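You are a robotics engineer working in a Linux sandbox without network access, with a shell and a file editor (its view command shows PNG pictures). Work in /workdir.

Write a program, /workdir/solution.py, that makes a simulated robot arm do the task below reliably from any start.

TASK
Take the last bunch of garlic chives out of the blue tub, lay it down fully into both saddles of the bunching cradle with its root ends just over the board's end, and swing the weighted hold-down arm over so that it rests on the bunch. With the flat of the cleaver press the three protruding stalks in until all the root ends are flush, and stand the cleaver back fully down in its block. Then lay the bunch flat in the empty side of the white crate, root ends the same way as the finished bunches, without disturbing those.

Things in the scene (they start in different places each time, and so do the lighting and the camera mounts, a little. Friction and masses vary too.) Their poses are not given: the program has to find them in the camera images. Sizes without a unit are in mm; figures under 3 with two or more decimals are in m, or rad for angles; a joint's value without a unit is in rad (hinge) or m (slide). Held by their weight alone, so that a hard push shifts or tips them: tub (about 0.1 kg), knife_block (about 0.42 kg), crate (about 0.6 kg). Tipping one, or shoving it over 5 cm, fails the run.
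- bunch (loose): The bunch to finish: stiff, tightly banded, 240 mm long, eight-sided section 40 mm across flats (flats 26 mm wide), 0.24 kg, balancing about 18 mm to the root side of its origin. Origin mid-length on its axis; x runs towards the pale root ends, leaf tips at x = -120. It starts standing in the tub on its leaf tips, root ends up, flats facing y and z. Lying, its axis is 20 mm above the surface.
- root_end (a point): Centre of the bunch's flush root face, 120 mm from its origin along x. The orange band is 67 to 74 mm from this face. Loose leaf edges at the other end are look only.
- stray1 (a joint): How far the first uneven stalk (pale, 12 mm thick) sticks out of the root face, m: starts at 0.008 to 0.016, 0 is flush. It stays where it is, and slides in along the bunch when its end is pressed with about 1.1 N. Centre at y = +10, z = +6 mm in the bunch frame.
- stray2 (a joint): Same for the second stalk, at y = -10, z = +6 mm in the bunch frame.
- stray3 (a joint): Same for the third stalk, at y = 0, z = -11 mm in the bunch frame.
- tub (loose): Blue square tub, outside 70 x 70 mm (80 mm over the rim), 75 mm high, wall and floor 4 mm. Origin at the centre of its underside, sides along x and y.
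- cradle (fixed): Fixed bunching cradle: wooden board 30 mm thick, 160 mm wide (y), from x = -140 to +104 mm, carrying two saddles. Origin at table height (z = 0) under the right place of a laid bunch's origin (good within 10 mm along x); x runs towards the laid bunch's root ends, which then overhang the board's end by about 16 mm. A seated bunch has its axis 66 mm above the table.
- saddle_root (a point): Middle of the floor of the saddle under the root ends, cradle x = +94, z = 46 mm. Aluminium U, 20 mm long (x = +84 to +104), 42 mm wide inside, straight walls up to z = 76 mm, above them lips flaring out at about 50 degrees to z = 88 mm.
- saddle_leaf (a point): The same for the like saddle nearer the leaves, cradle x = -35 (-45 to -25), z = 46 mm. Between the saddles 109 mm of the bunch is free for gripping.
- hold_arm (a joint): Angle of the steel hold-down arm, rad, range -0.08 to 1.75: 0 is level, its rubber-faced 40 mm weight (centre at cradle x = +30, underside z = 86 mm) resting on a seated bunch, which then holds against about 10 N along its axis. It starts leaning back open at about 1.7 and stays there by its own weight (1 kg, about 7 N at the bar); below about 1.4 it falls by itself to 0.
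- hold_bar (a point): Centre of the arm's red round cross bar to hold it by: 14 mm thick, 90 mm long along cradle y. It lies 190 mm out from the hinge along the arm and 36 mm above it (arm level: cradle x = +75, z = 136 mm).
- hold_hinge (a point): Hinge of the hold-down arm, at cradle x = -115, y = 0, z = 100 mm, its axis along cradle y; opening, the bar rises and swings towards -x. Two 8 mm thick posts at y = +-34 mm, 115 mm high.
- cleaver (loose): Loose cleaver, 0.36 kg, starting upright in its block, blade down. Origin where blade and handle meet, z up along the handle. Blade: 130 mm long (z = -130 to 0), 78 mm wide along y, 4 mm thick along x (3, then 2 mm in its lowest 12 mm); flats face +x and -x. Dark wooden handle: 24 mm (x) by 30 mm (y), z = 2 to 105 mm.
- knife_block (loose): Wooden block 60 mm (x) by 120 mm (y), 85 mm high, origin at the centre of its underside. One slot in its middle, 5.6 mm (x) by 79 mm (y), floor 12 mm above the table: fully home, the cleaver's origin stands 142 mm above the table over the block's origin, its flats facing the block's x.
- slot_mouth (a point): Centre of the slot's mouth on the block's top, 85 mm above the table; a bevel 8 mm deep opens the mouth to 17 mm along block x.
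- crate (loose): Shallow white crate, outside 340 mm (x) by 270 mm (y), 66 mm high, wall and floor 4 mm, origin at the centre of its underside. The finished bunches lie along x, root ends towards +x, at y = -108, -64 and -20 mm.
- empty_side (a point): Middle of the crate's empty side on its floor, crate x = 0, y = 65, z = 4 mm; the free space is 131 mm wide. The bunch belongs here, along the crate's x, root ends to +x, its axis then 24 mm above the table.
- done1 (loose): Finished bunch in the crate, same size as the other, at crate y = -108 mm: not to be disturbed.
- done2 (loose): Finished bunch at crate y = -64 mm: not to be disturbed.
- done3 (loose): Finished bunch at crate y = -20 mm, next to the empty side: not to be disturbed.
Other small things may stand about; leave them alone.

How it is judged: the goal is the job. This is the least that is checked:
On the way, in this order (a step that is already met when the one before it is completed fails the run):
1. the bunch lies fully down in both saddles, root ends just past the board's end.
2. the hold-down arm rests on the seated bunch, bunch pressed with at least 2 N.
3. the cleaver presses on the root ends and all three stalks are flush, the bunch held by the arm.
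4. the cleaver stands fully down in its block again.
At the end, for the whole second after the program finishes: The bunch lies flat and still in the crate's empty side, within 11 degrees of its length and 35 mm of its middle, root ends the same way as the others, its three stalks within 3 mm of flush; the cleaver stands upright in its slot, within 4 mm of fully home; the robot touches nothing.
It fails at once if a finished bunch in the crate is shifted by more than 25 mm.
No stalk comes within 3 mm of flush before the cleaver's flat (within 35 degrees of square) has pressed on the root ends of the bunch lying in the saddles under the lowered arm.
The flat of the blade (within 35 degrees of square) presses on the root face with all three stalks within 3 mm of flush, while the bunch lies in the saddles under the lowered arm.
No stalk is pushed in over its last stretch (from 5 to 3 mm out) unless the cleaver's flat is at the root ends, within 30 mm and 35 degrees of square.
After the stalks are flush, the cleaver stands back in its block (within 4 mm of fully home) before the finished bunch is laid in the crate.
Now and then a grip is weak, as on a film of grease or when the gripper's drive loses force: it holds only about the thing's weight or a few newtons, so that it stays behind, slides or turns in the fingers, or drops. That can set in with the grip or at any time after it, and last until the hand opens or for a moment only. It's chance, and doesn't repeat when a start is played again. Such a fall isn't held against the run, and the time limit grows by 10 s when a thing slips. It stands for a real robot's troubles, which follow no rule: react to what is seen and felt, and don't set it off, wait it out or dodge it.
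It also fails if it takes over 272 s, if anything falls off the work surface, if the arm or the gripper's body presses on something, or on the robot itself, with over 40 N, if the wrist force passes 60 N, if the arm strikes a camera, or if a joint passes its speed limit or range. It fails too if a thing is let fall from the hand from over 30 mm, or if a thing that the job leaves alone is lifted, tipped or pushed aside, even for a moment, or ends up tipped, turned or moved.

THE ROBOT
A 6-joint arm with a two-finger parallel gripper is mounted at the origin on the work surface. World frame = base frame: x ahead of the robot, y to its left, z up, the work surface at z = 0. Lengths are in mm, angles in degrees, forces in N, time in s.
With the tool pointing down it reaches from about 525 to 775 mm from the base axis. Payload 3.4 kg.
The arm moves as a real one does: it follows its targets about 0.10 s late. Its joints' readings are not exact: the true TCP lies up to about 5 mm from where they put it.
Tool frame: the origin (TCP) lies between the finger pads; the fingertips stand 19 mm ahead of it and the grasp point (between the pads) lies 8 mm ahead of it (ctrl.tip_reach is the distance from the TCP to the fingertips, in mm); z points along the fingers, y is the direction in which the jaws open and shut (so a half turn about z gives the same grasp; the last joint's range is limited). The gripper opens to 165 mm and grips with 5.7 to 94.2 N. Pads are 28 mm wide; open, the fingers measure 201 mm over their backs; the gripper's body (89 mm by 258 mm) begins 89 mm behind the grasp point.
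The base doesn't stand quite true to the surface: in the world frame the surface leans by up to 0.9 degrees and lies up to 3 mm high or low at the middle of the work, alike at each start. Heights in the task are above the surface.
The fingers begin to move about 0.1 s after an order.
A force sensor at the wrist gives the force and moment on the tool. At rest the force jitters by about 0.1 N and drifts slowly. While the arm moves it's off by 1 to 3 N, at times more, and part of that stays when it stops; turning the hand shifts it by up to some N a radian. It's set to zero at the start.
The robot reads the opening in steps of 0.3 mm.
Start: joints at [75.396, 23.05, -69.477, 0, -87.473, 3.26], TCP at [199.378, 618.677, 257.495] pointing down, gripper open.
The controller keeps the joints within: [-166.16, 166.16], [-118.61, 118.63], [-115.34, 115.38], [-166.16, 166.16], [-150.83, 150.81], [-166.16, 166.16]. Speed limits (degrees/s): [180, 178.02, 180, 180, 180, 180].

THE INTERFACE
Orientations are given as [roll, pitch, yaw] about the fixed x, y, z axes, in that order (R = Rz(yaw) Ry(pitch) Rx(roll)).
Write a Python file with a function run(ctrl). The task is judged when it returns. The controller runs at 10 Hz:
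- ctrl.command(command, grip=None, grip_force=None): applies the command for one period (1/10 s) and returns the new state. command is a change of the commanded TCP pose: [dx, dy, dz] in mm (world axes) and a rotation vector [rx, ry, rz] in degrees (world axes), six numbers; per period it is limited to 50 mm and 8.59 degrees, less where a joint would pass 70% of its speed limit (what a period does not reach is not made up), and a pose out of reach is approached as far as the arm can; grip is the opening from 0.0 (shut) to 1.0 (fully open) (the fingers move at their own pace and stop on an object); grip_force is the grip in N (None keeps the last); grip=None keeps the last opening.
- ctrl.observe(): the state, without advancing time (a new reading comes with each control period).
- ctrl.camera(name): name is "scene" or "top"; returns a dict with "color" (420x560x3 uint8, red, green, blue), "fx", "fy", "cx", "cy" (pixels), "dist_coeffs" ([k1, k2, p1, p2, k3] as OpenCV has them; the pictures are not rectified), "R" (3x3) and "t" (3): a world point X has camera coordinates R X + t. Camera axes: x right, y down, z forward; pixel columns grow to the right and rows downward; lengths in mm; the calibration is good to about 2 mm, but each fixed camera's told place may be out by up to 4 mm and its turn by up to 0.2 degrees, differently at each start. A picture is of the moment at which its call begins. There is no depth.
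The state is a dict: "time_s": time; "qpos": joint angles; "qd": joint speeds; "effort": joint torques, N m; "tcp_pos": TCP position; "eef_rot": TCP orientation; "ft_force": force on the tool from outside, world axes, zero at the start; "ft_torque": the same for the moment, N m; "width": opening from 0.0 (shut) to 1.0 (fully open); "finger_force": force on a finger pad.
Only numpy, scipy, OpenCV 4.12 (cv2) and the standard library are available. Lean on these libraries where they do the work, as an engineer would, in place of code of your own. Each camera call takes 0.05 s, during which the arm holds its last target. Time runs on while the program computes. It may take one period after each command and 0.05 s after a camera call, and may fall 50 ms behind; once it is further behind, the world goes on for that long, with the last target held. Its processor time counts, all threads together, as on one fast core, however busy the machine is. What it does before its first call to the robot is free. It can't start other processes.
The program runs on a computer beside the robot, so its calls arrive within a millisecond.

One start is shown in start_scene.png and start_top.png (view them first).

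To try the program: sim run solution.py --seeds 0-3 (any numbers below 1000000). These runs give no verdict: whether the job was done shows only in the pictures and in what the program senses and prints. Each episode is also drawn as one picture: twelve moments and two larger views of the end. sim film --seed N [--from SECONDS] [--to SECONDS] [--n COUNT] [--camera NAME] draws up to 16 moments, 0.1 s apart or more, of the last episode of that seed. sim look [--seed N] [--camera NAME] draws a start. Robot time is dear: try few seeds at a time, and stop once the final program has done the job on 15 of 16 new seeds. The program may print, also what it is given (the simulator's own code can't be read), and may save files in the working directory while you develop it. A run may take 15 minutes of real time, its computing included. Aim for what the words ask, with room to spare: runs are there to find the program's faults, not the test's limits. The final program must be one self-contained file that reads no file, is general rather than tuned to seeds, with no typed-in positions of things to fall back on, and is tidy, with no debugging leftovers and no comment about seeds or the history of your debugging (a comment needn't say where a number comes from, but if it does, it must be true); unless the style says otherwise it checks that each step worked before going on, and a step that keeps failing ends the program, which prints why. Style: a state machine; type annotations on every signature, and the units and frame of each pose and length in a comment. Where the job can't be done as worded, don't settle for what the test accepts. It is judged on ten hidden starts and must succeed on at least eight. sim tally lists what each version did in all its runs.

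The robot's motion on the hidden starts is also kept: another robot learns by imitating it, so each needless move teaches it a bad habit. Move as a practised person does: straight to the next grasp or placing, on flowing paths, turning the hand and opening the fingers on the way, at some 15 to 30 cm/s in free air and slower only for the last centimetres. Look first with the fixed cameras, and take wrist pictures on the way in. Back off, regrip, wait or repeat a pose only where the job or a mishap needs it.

```bash
cd /workdir; ls -la; sim --help; nproc; python3 -V
```

View /workdir/start_scene.png

View /workdir/start_top.png

```text
total 632
drwxr-xr-x  3 agent agent   4096 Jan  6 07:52 .
drwxr-xr-x 23 root  root    4096 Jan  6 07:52 ..
drwxr-xr-x  2 agent agent   4096 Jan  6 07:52 pics
-rw-r--r--  1 agent agent 329577 Jan  1  1970 start_scene.png
-rw-r--r--  1 agent agent 303068 Jan  1  1970 start_top.png
usage: sim [-h] {run,look,film,tally} ...

positional arguments:
  {run,look,film,tally}

options:
  -h, --help            show this help message and exit
4
Python 3.13.15
```

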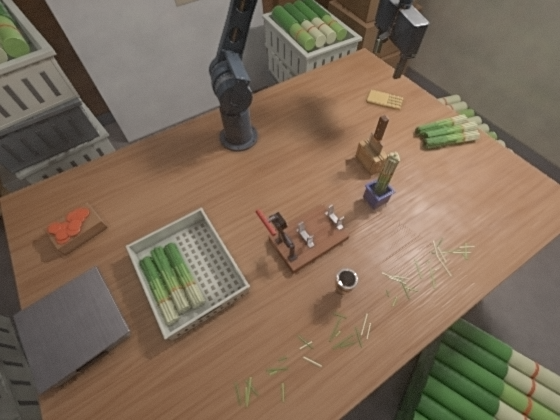

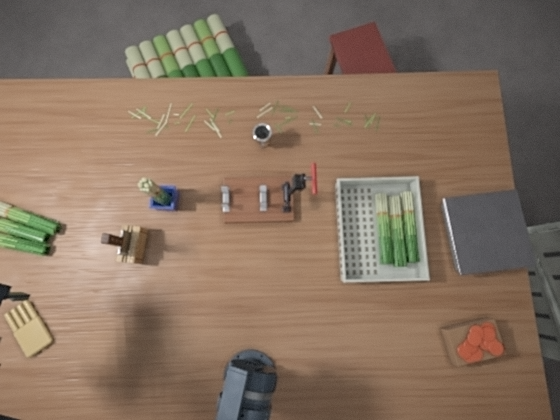

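```bash
cd /workdir; for c in run look film tally; do sim $c --help; done; ls pics; python3 -c "import cv2,scipy,numpy;print(cv2.__version__,scipy.__version__,numpy.__version__)"; pip list 2>/dev/null; sim tally
```

```text
usage: sim run [-h] [--seeds SEEDS] [--film] program

positional arguments:
  program

options:
  -h, --help     show this help message and exit
  --seeds SEEDS
  --film
usage: sim look [-h] [--seed SEED] [--camera CAMERA]

options:
  -h, --help       show this help message and exit
  --seed SEED
  --camera CAMERA
usage: sim film [-h] [--seed SEED] [--from START] [--to STOP] [--n N]
                [--camera CAMERA]

options:
  -h, --help       show this help message and exit
  --seed SEED
  --from START
  --to STOP
  --n N
  --camera CAMERA
usage: sim tally [-h] [program]

positional arguments:
  program

options:
  -h, --help  show this help message and exit
4.12.0 1.16.1 2.3.5
no runs yet
```

```bash
cd /workdir; mkdir -p dev data; cat > dev/grab.py <<'E'
import pickle, os, time, numpy as np
def run(ctrl):
    s=ctrl.observe()
    d={'state':s,'scene':[ctrl.camera('scene') for _ in range(2)],'top':[ctrl.camera('top') for _ in range(2)]}
    n=len([f for f in os.listdir('/workdir/data') if f.startswith('start')])
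    pickle.dump(d,open('/workdir/data/start_%d_%d.pkl'%(n,int(d['top'][0]['t'][0]*1000)),'wb'))
    print(s, ctrl.tip_reach, [a for a in dir(ctrl) if not a.startswith('_')])
    for c in ('scene','top'):
        print({k:v for k,v in d[c][0].items() if k!='color'})
E
time sim run dev/grab.py --seeds 0-1; ls data pics; sim look --seed 2; ls pics
```

```text
seed 0: ran (1.5 s)
  peaks (forces smoothed over 0.04 s; joint_speed as a share of its limit): {'wrist_N': 0.03, 'joint_speed': 0.0}
  printed:
    {'time_s': 0.0, 'qpos': array([ 7.53935850e+01,  2.30863331e+01, -6.95366084e+01,  5.68533418e-03,
           -8.74733318e+01,  3.25685502e+00]), 'qd': array([ 0.02734611, -0.01526755, -0.07175519, -0.01129278, -0.06464285,
           -0.00132534]), 'effort': array([ 3.39490909e-01, -3.31358624e+01,  2.06111826e+01, -8.57016511e-01,
           -1.53592827e-02,  3.17928428e-03]), 'tcp_pos': array([199.26611299, 618.29594025, 256.55911027]), 'eef_rot': array([-1.79999799e+02,  9.64405129e-02,  7.21364748e+01]), 'ft_force': array([0., 0., 0.]), 'ft_torque': array([-3.73936692e-05, -5.26140872e-04,  3.18268085e-04]), 'finger_force': 0.0, 'width': 0.9999697483059051} 19.0 ['MotionError', 'camera', 'command', 'observe', 'tip_reach']
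    {'fx': 308.38746990995514, 'fy': 308.38746990995514, 'cx': 281.27657860343027, 'cy': 207.21042327682335, 'dist_coeffs': array([0.01019995, 0.        , 0.        , 0.        , 0.        ]), 'R': array([[ 0.55959565,  0.82875503,  0.00421913],
           [ 0.71336657, -0.47907874, -0.51146036],
           [-0.42185405,  0.28922078, -0.85929651]]), 't': array([-222.8474059 , -323.77194324, 1398.69457153])}
    {'fx': 366.0315522380372, 'fy': 366.0315522380372, 'cx': 273.8598449812573, 'cy': 209.0741640143019, 'dist_coeffs': array([0.03385856, 0.        , 0.        , 0.        , 0.        ]), 'R': array([[-0.00591042, -0.99996762,  0.00546048],
           [-0.98160826,  0.00475976, -0.19084698],
           [ 0.19081482, -0.00648804, -0.98160461]]), 't': array([ -89.37008877,  543.56514853, 1196.97207646])}
seed 1: ran (1.5 s)
  peaks (forces smoothed over 0.04 s; joint_speed as a share of its limit): {'wrist_N': 0.03, 'joint_speed': 0.0}
  printed:
    {'time_s': 0.0, 'qpos': array([ 7.53951063e+01,  2.30877273e+01, -6.95387299e+01,  4.17107248e-03,
           -8.74729021e+01,  3.26087887e+00]), 'qd': array([-0.008333  ,  0.00988373, -0.06414545,  0.00803323,  0.03464096,
            0.04369349]), 'effort': array([ 3.41157769e-01, -3.31459419e+01,  2.06149870e+01, -8.55874997e-01,
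           -6.86533484e-03,  7.26263555e-03]), 'tcp_pos': array([199.25567537, 618.28780754, 256.5261983 ]), 'eef_rot': array([1.79998508e+02, 9.94354620e-02, 7.21340386e+01]), 'ft_force': array([0., 0., 0.]), 'ft_torque': array([0.00609827, 0.00406528, 0.0022979 ]), 'finger_force': 0.0, 'width': 0.9999697483059051} 19.0 ['MotionError', 'camera', 'command', 'observe', 'tip_reach']
    {'fx': 308.38746990995514, 'fy': 308.38746990995514, 'cx': 281.27657860343027, 'cy': 207.21042327682335, 'dist_coeffs': array([0.01019995, 0.        , 0.        , 0.        , 0.        ]), 'R': array([[ 0.59205815,  0.80585084,  0.00846023],
           [ 0.68062366, -0.49437741, -0.54068698],
           [-0.43153051,  0.32587637, -0.84118132]]), 't': array([-249.73954463, -300.37449293, 1380.40823826])}
    {'fx': 366.0315522380372, 'fy': 366.0315522380372, 'cx': 273.8598449812573, 'cy': 209.0741640143019, 'dist_coeffs': array([0.03385856, 0.        , 0.        , 0.        , 0.        ]), 'R': array([[-1.98841691e-02, -9.99802275e-01,  1.77929157e-04],
           [-9.79829123e-01,  1.94515461e-02, -1.98888228e-01],
           [ 1.98845442e-01, -4.12906734e-03, -9.80022164e-01]]), 't': array([ -68.75155635,  543.88368871, 1217.79182678])}
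2 run
data:
start_0_-68751.pkl
start_1_-89370.pkl

pics:
picture: /workdir/pics/look_1.png
look_1.png

real	0m2.337s
user	0m0.022s
sys	0m0.004s
```

```bash
cd /workdir; rm data/*; cat > dev/grab.py <<'E'
import pickle, os, time, numpy as np
def run(ctrl):
    s=ctrl.observe()
    d={'state':s,'scene':[ctrl.camera('scene') for _ in range(3)],'top':[ctrl.camera('top') for _ in range(3)]}
    n=len([f for f in os.listdir('/workdir/data') if f.startswith('start')])
    pickle.dump(d,open('/workdir/data/start_%02d.pkl'%(n),'wb'))
E
for s in 0 1 2 3 4 5 6 7; do sim run dev/grab.py --seeds $s >/dev/null; done; ls data
cat > dev/mont.py <<'E'
import pickle,cv2,numpy as np,sys
for cam in ('top','scene'):
    ims=[pickle.load(open('/workdir/data/start_%02d.pkl'%i,'rb'))[cam][0]['color'][...,::-1] for i in range(8)]
    cv2.imwrite('/workdir/pics/m_%s.png'%cam,np.vstack([np.hstack(ims[i:i+3]) if i+3<=8 else np.hstack(ims[i:]+[ims[0]*0]) for i in (0,3,6)]))
E
python3 dev/mont.py
```

View /workdir/pics/m_top.png

View /workdir/pics/m_scene.png

```text
start_00.pkl
start_01.pkl
start_02.pkl
start_03.pkl
start_04.pkl
start_05.pkl
start_06.pkl
start_07.pkl
```

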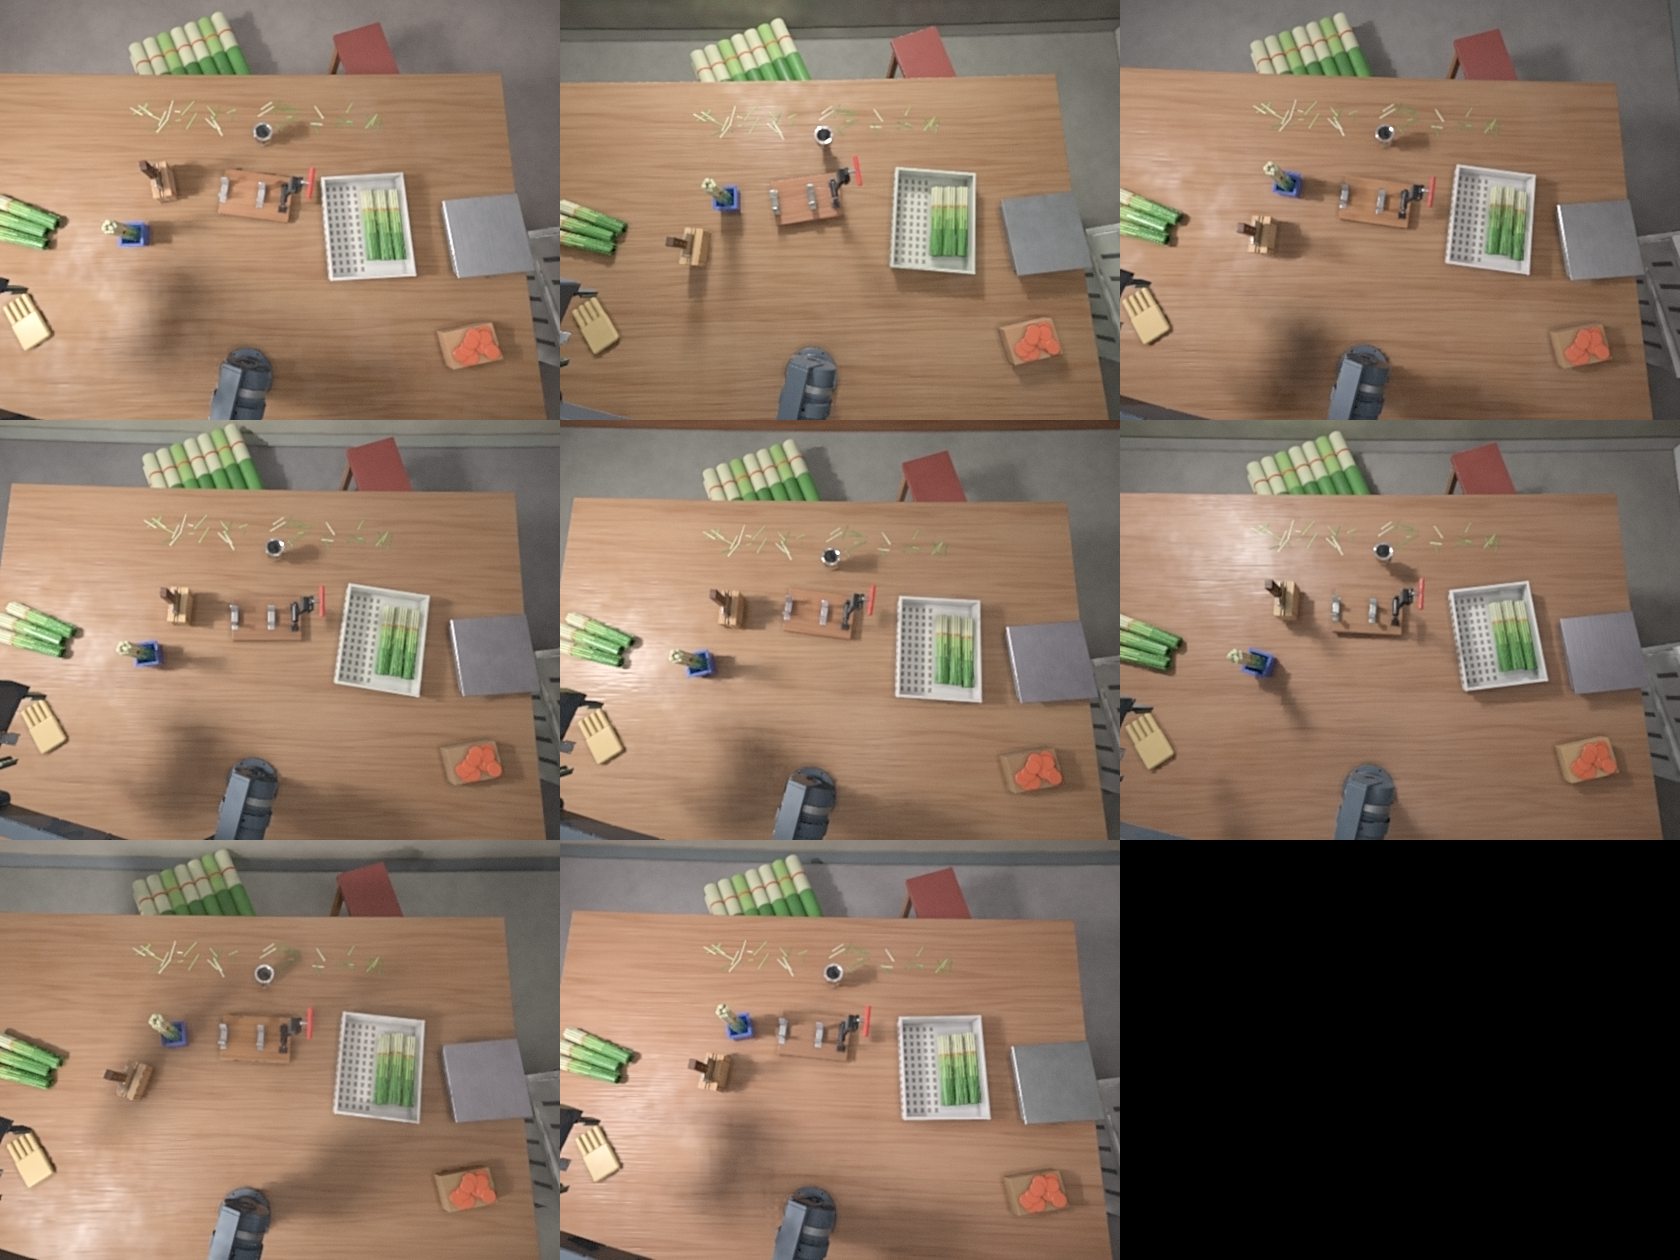

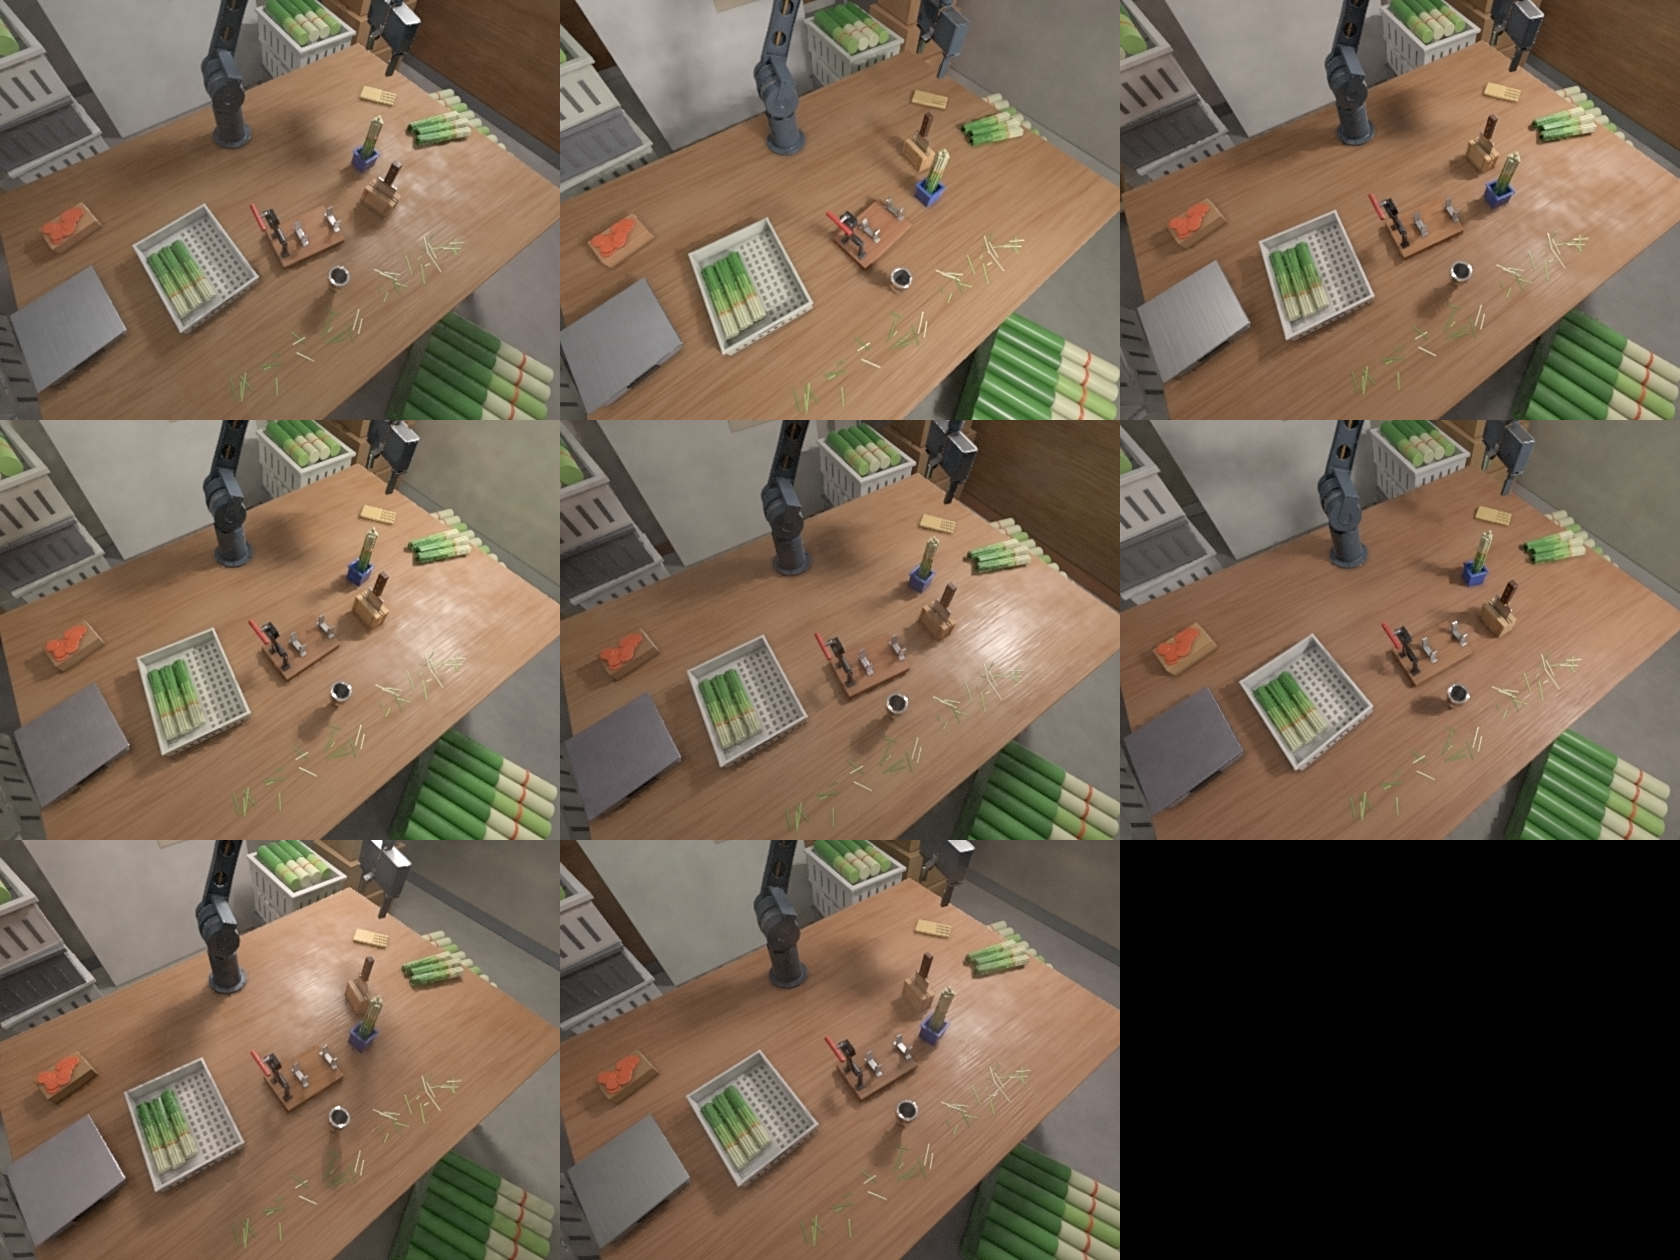

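```bash
cd /workdir; cat > dev/zoom.py <<'E'
import pickle,cv2,numpy as np,sys
i=int(sys.argv[1])
d=pickle.load(open('/workdir/data/start_%02d.pkl'%i,'rb'))
a=np.mean([c['color'] for c in d['top']],0).astype(np.uint8)[140:280,80:350,::-1]
b=np.mean([c['color'] for c in d['scene']],0).astype(np.uint8)[95:285,230:430,::-1]
cv2.imwrite('/workdir/pics/za.png',cv2.resize(a,None,fx=6,fy=6,interpolation=cv2.INTER_CUBIC))
cv2.imwrite('/workdir/pics/zb.png',cv2.resize(b,None,fx=6,fy=6,interpolation=cv2.INTER_CUBIC))
print(np.std(d['top'][0]['color'].astype(float)-d['top'][1]['color']))
for c in ('top','scene'):
    k=d[c][0]; print(-k['R'].T@k['t'])
E
python3 dev/zoom.py 0
```

View /workdir/pics/za.png

View /workdir/pics/zb.png

```text
2.272125429345674
[ 304.63981797  -84.18843771 1279.17908189]
[ 945.71749307 -374.95788215 1037.23707603]
```

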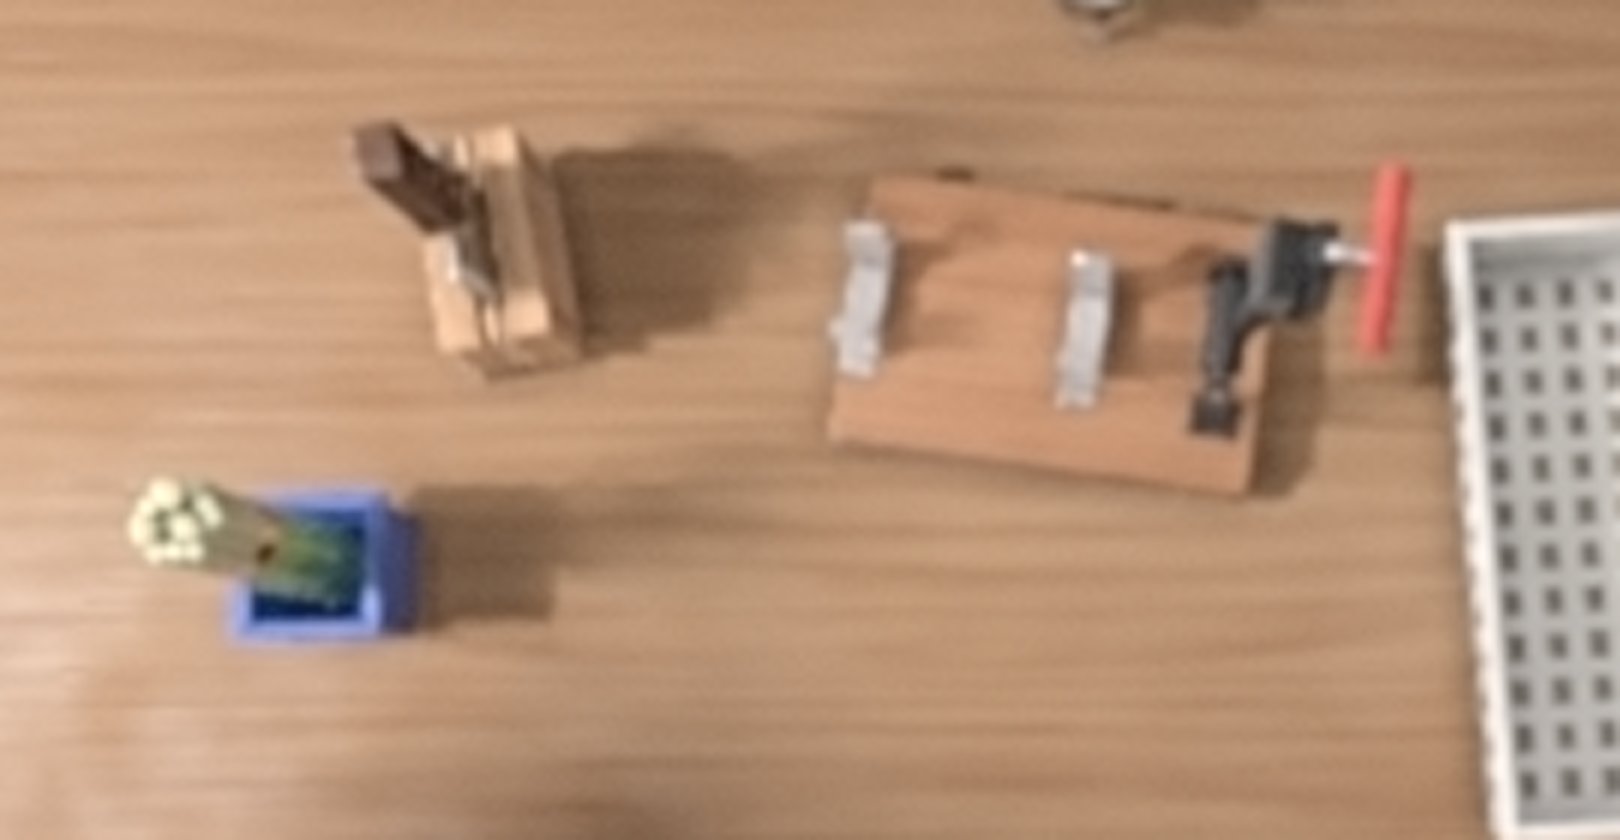

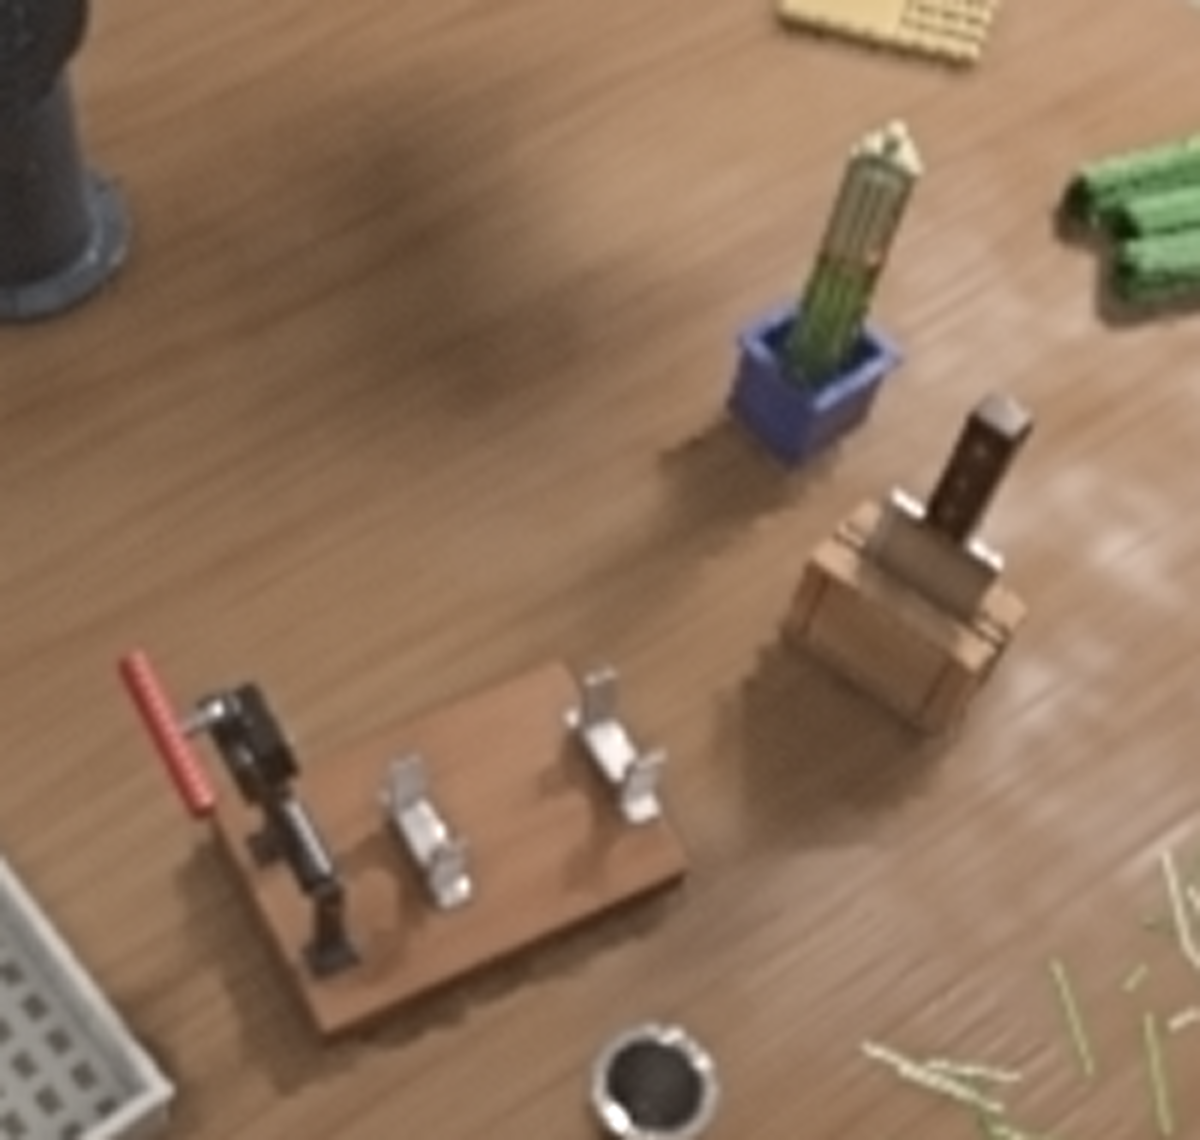

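```bash
cd /workdir; cat > dev/ident.py <<'E'
import pickle, numpy as np
from scipy.spatial.transform import Rotation as Ro
def run(ctrl):
    log=[];pics=[]
    s=ctrl.observe()
    def go(d,n,grip=None,hold=5):
        t=np.linspace(0,1,n+1); f=np.diff(10*t**3-15*t**4+6*t**5)
        for k in list(f)+[0]*hold:
            c=np.array(d,float)*k
            s=ctrl.command(c,grip=grip); log.append((c,grip,s))
        pics.append((s,ctrl.camera('scene'),ctrl.camera('top')))
    go([150,-100,130,0,0,0],12)
    go([200,-230,0,0,0,-70],18,grip=0.4)
    go([0,0,0,40,0,0],12,grip=0.0)
    go([30,-100,0,-80,0,0],22,grip=1.0)
    go([0,0,0,40,0,0],12)
    go([0,0,0,0,0,90],22)
    go([80,0,0,0,-40,0],12,grip=0.3)
    go([-130,0,-30,0,70,0],22)
    go([50,-100,30,0,-30,0],12)
    pickle.dump((log,pics),open('/workdir/data/ident.pkl','wb'))
    for s,_,_ in pics: print(s['qpos'].round(1),s['tcp_pos'].round(1),s['eef_rot'].round(1),s['ft_force'].round(2),s['ft_torque'].round(2),s['width'])
E
sim run dev/ident.py --seeds 0; ls pics
```

```text
seed 0: ran (21.1 s)
  peaks (forces smoothed over 0.04 s; joint_speed as a share of its limit): {'wrist_N': 9.74, 'joint_speed': 0.42}
  printed:
    [  59.4   20.7  -57.6    0.  -101.8  -12.7] [349.2 518.6 387.2] [-180.     0.    72.1] [ 0.02  0.11 -0.08] [-0. -0.  0.] 0.9999697483059051
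    [  31.1   19.9  -58.6    0.  -101.6   29. ] [549.3 288.8 387.6] [-180.    -0.     2.1] [ 6.23 -6.56 -0.13] [-0.24 -0.23 -0.07] 0.39932236205227495
    [  9.4   7.8 -78.5  39.4 -86.8   7.4] [549.5 288.4 387.5] [-140.    -1.4    1.6] [ 6.41 -6.42  0.95] [-0.9  -0.14 -0.21] 0.0033276863504356244
    [  37.7   33.9  -52.3  -34.6 -116.2   26.2] [579.4 188.7 387.5] [140.    1.4   1.6] [ 6.38 -7.26 -0.52] [ 0.56 -0.2   0.08] 0.9999697483059051
    [  21.5   18.   -60.9   -0.  -101.1   19.4] [579.3 188.8 387.5] [180.    0.    2.2] [ 6.46 -6.4   0.15] [-0.23 -0.24 -0.07] 0.9999697483059051
    [  21.5   17.9  -61.    -0.  -101.1  -70.6] [579.4 188.7 387.5] [180.    0.   92.1] [-2.76  0.04 -0.2 ] [0.01 0.1  0.01] 0.9999697483059051
    [ 27.4  -3.9 -96.4 -21.7 -52.9 -56.9] [659.2 188.6 388. ] [140.    1.3  91.6] [-2.07  0.22 -0.52] [-0.01  0.87  0.01] 0.2994917715392062
    [  17.9   37.7  -41.9   11.3 -128.6  -69.4] [529.9 188.8 357.3] [-150.1   -1.1   91.8] [ 0.1  -1.11 -8.42] [ 0.15 -1.46  0.2 ] 0.2994917715392062
    [  12.3   14.2  -65.6    0.  -100.3  -79.8] [579.3  88.7 387.3] [-179.9   -0.    92.1] [-2.78  0.23 -0.15] [0.01 0.1  0.  ] 0.2994917715392062
seed 0 drawn, picture: /workdir/pics/film_11_0.png
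1 run
film_11_0.png
look_1.png
m_scene.png
m_top.png
za.png
zb.png
```

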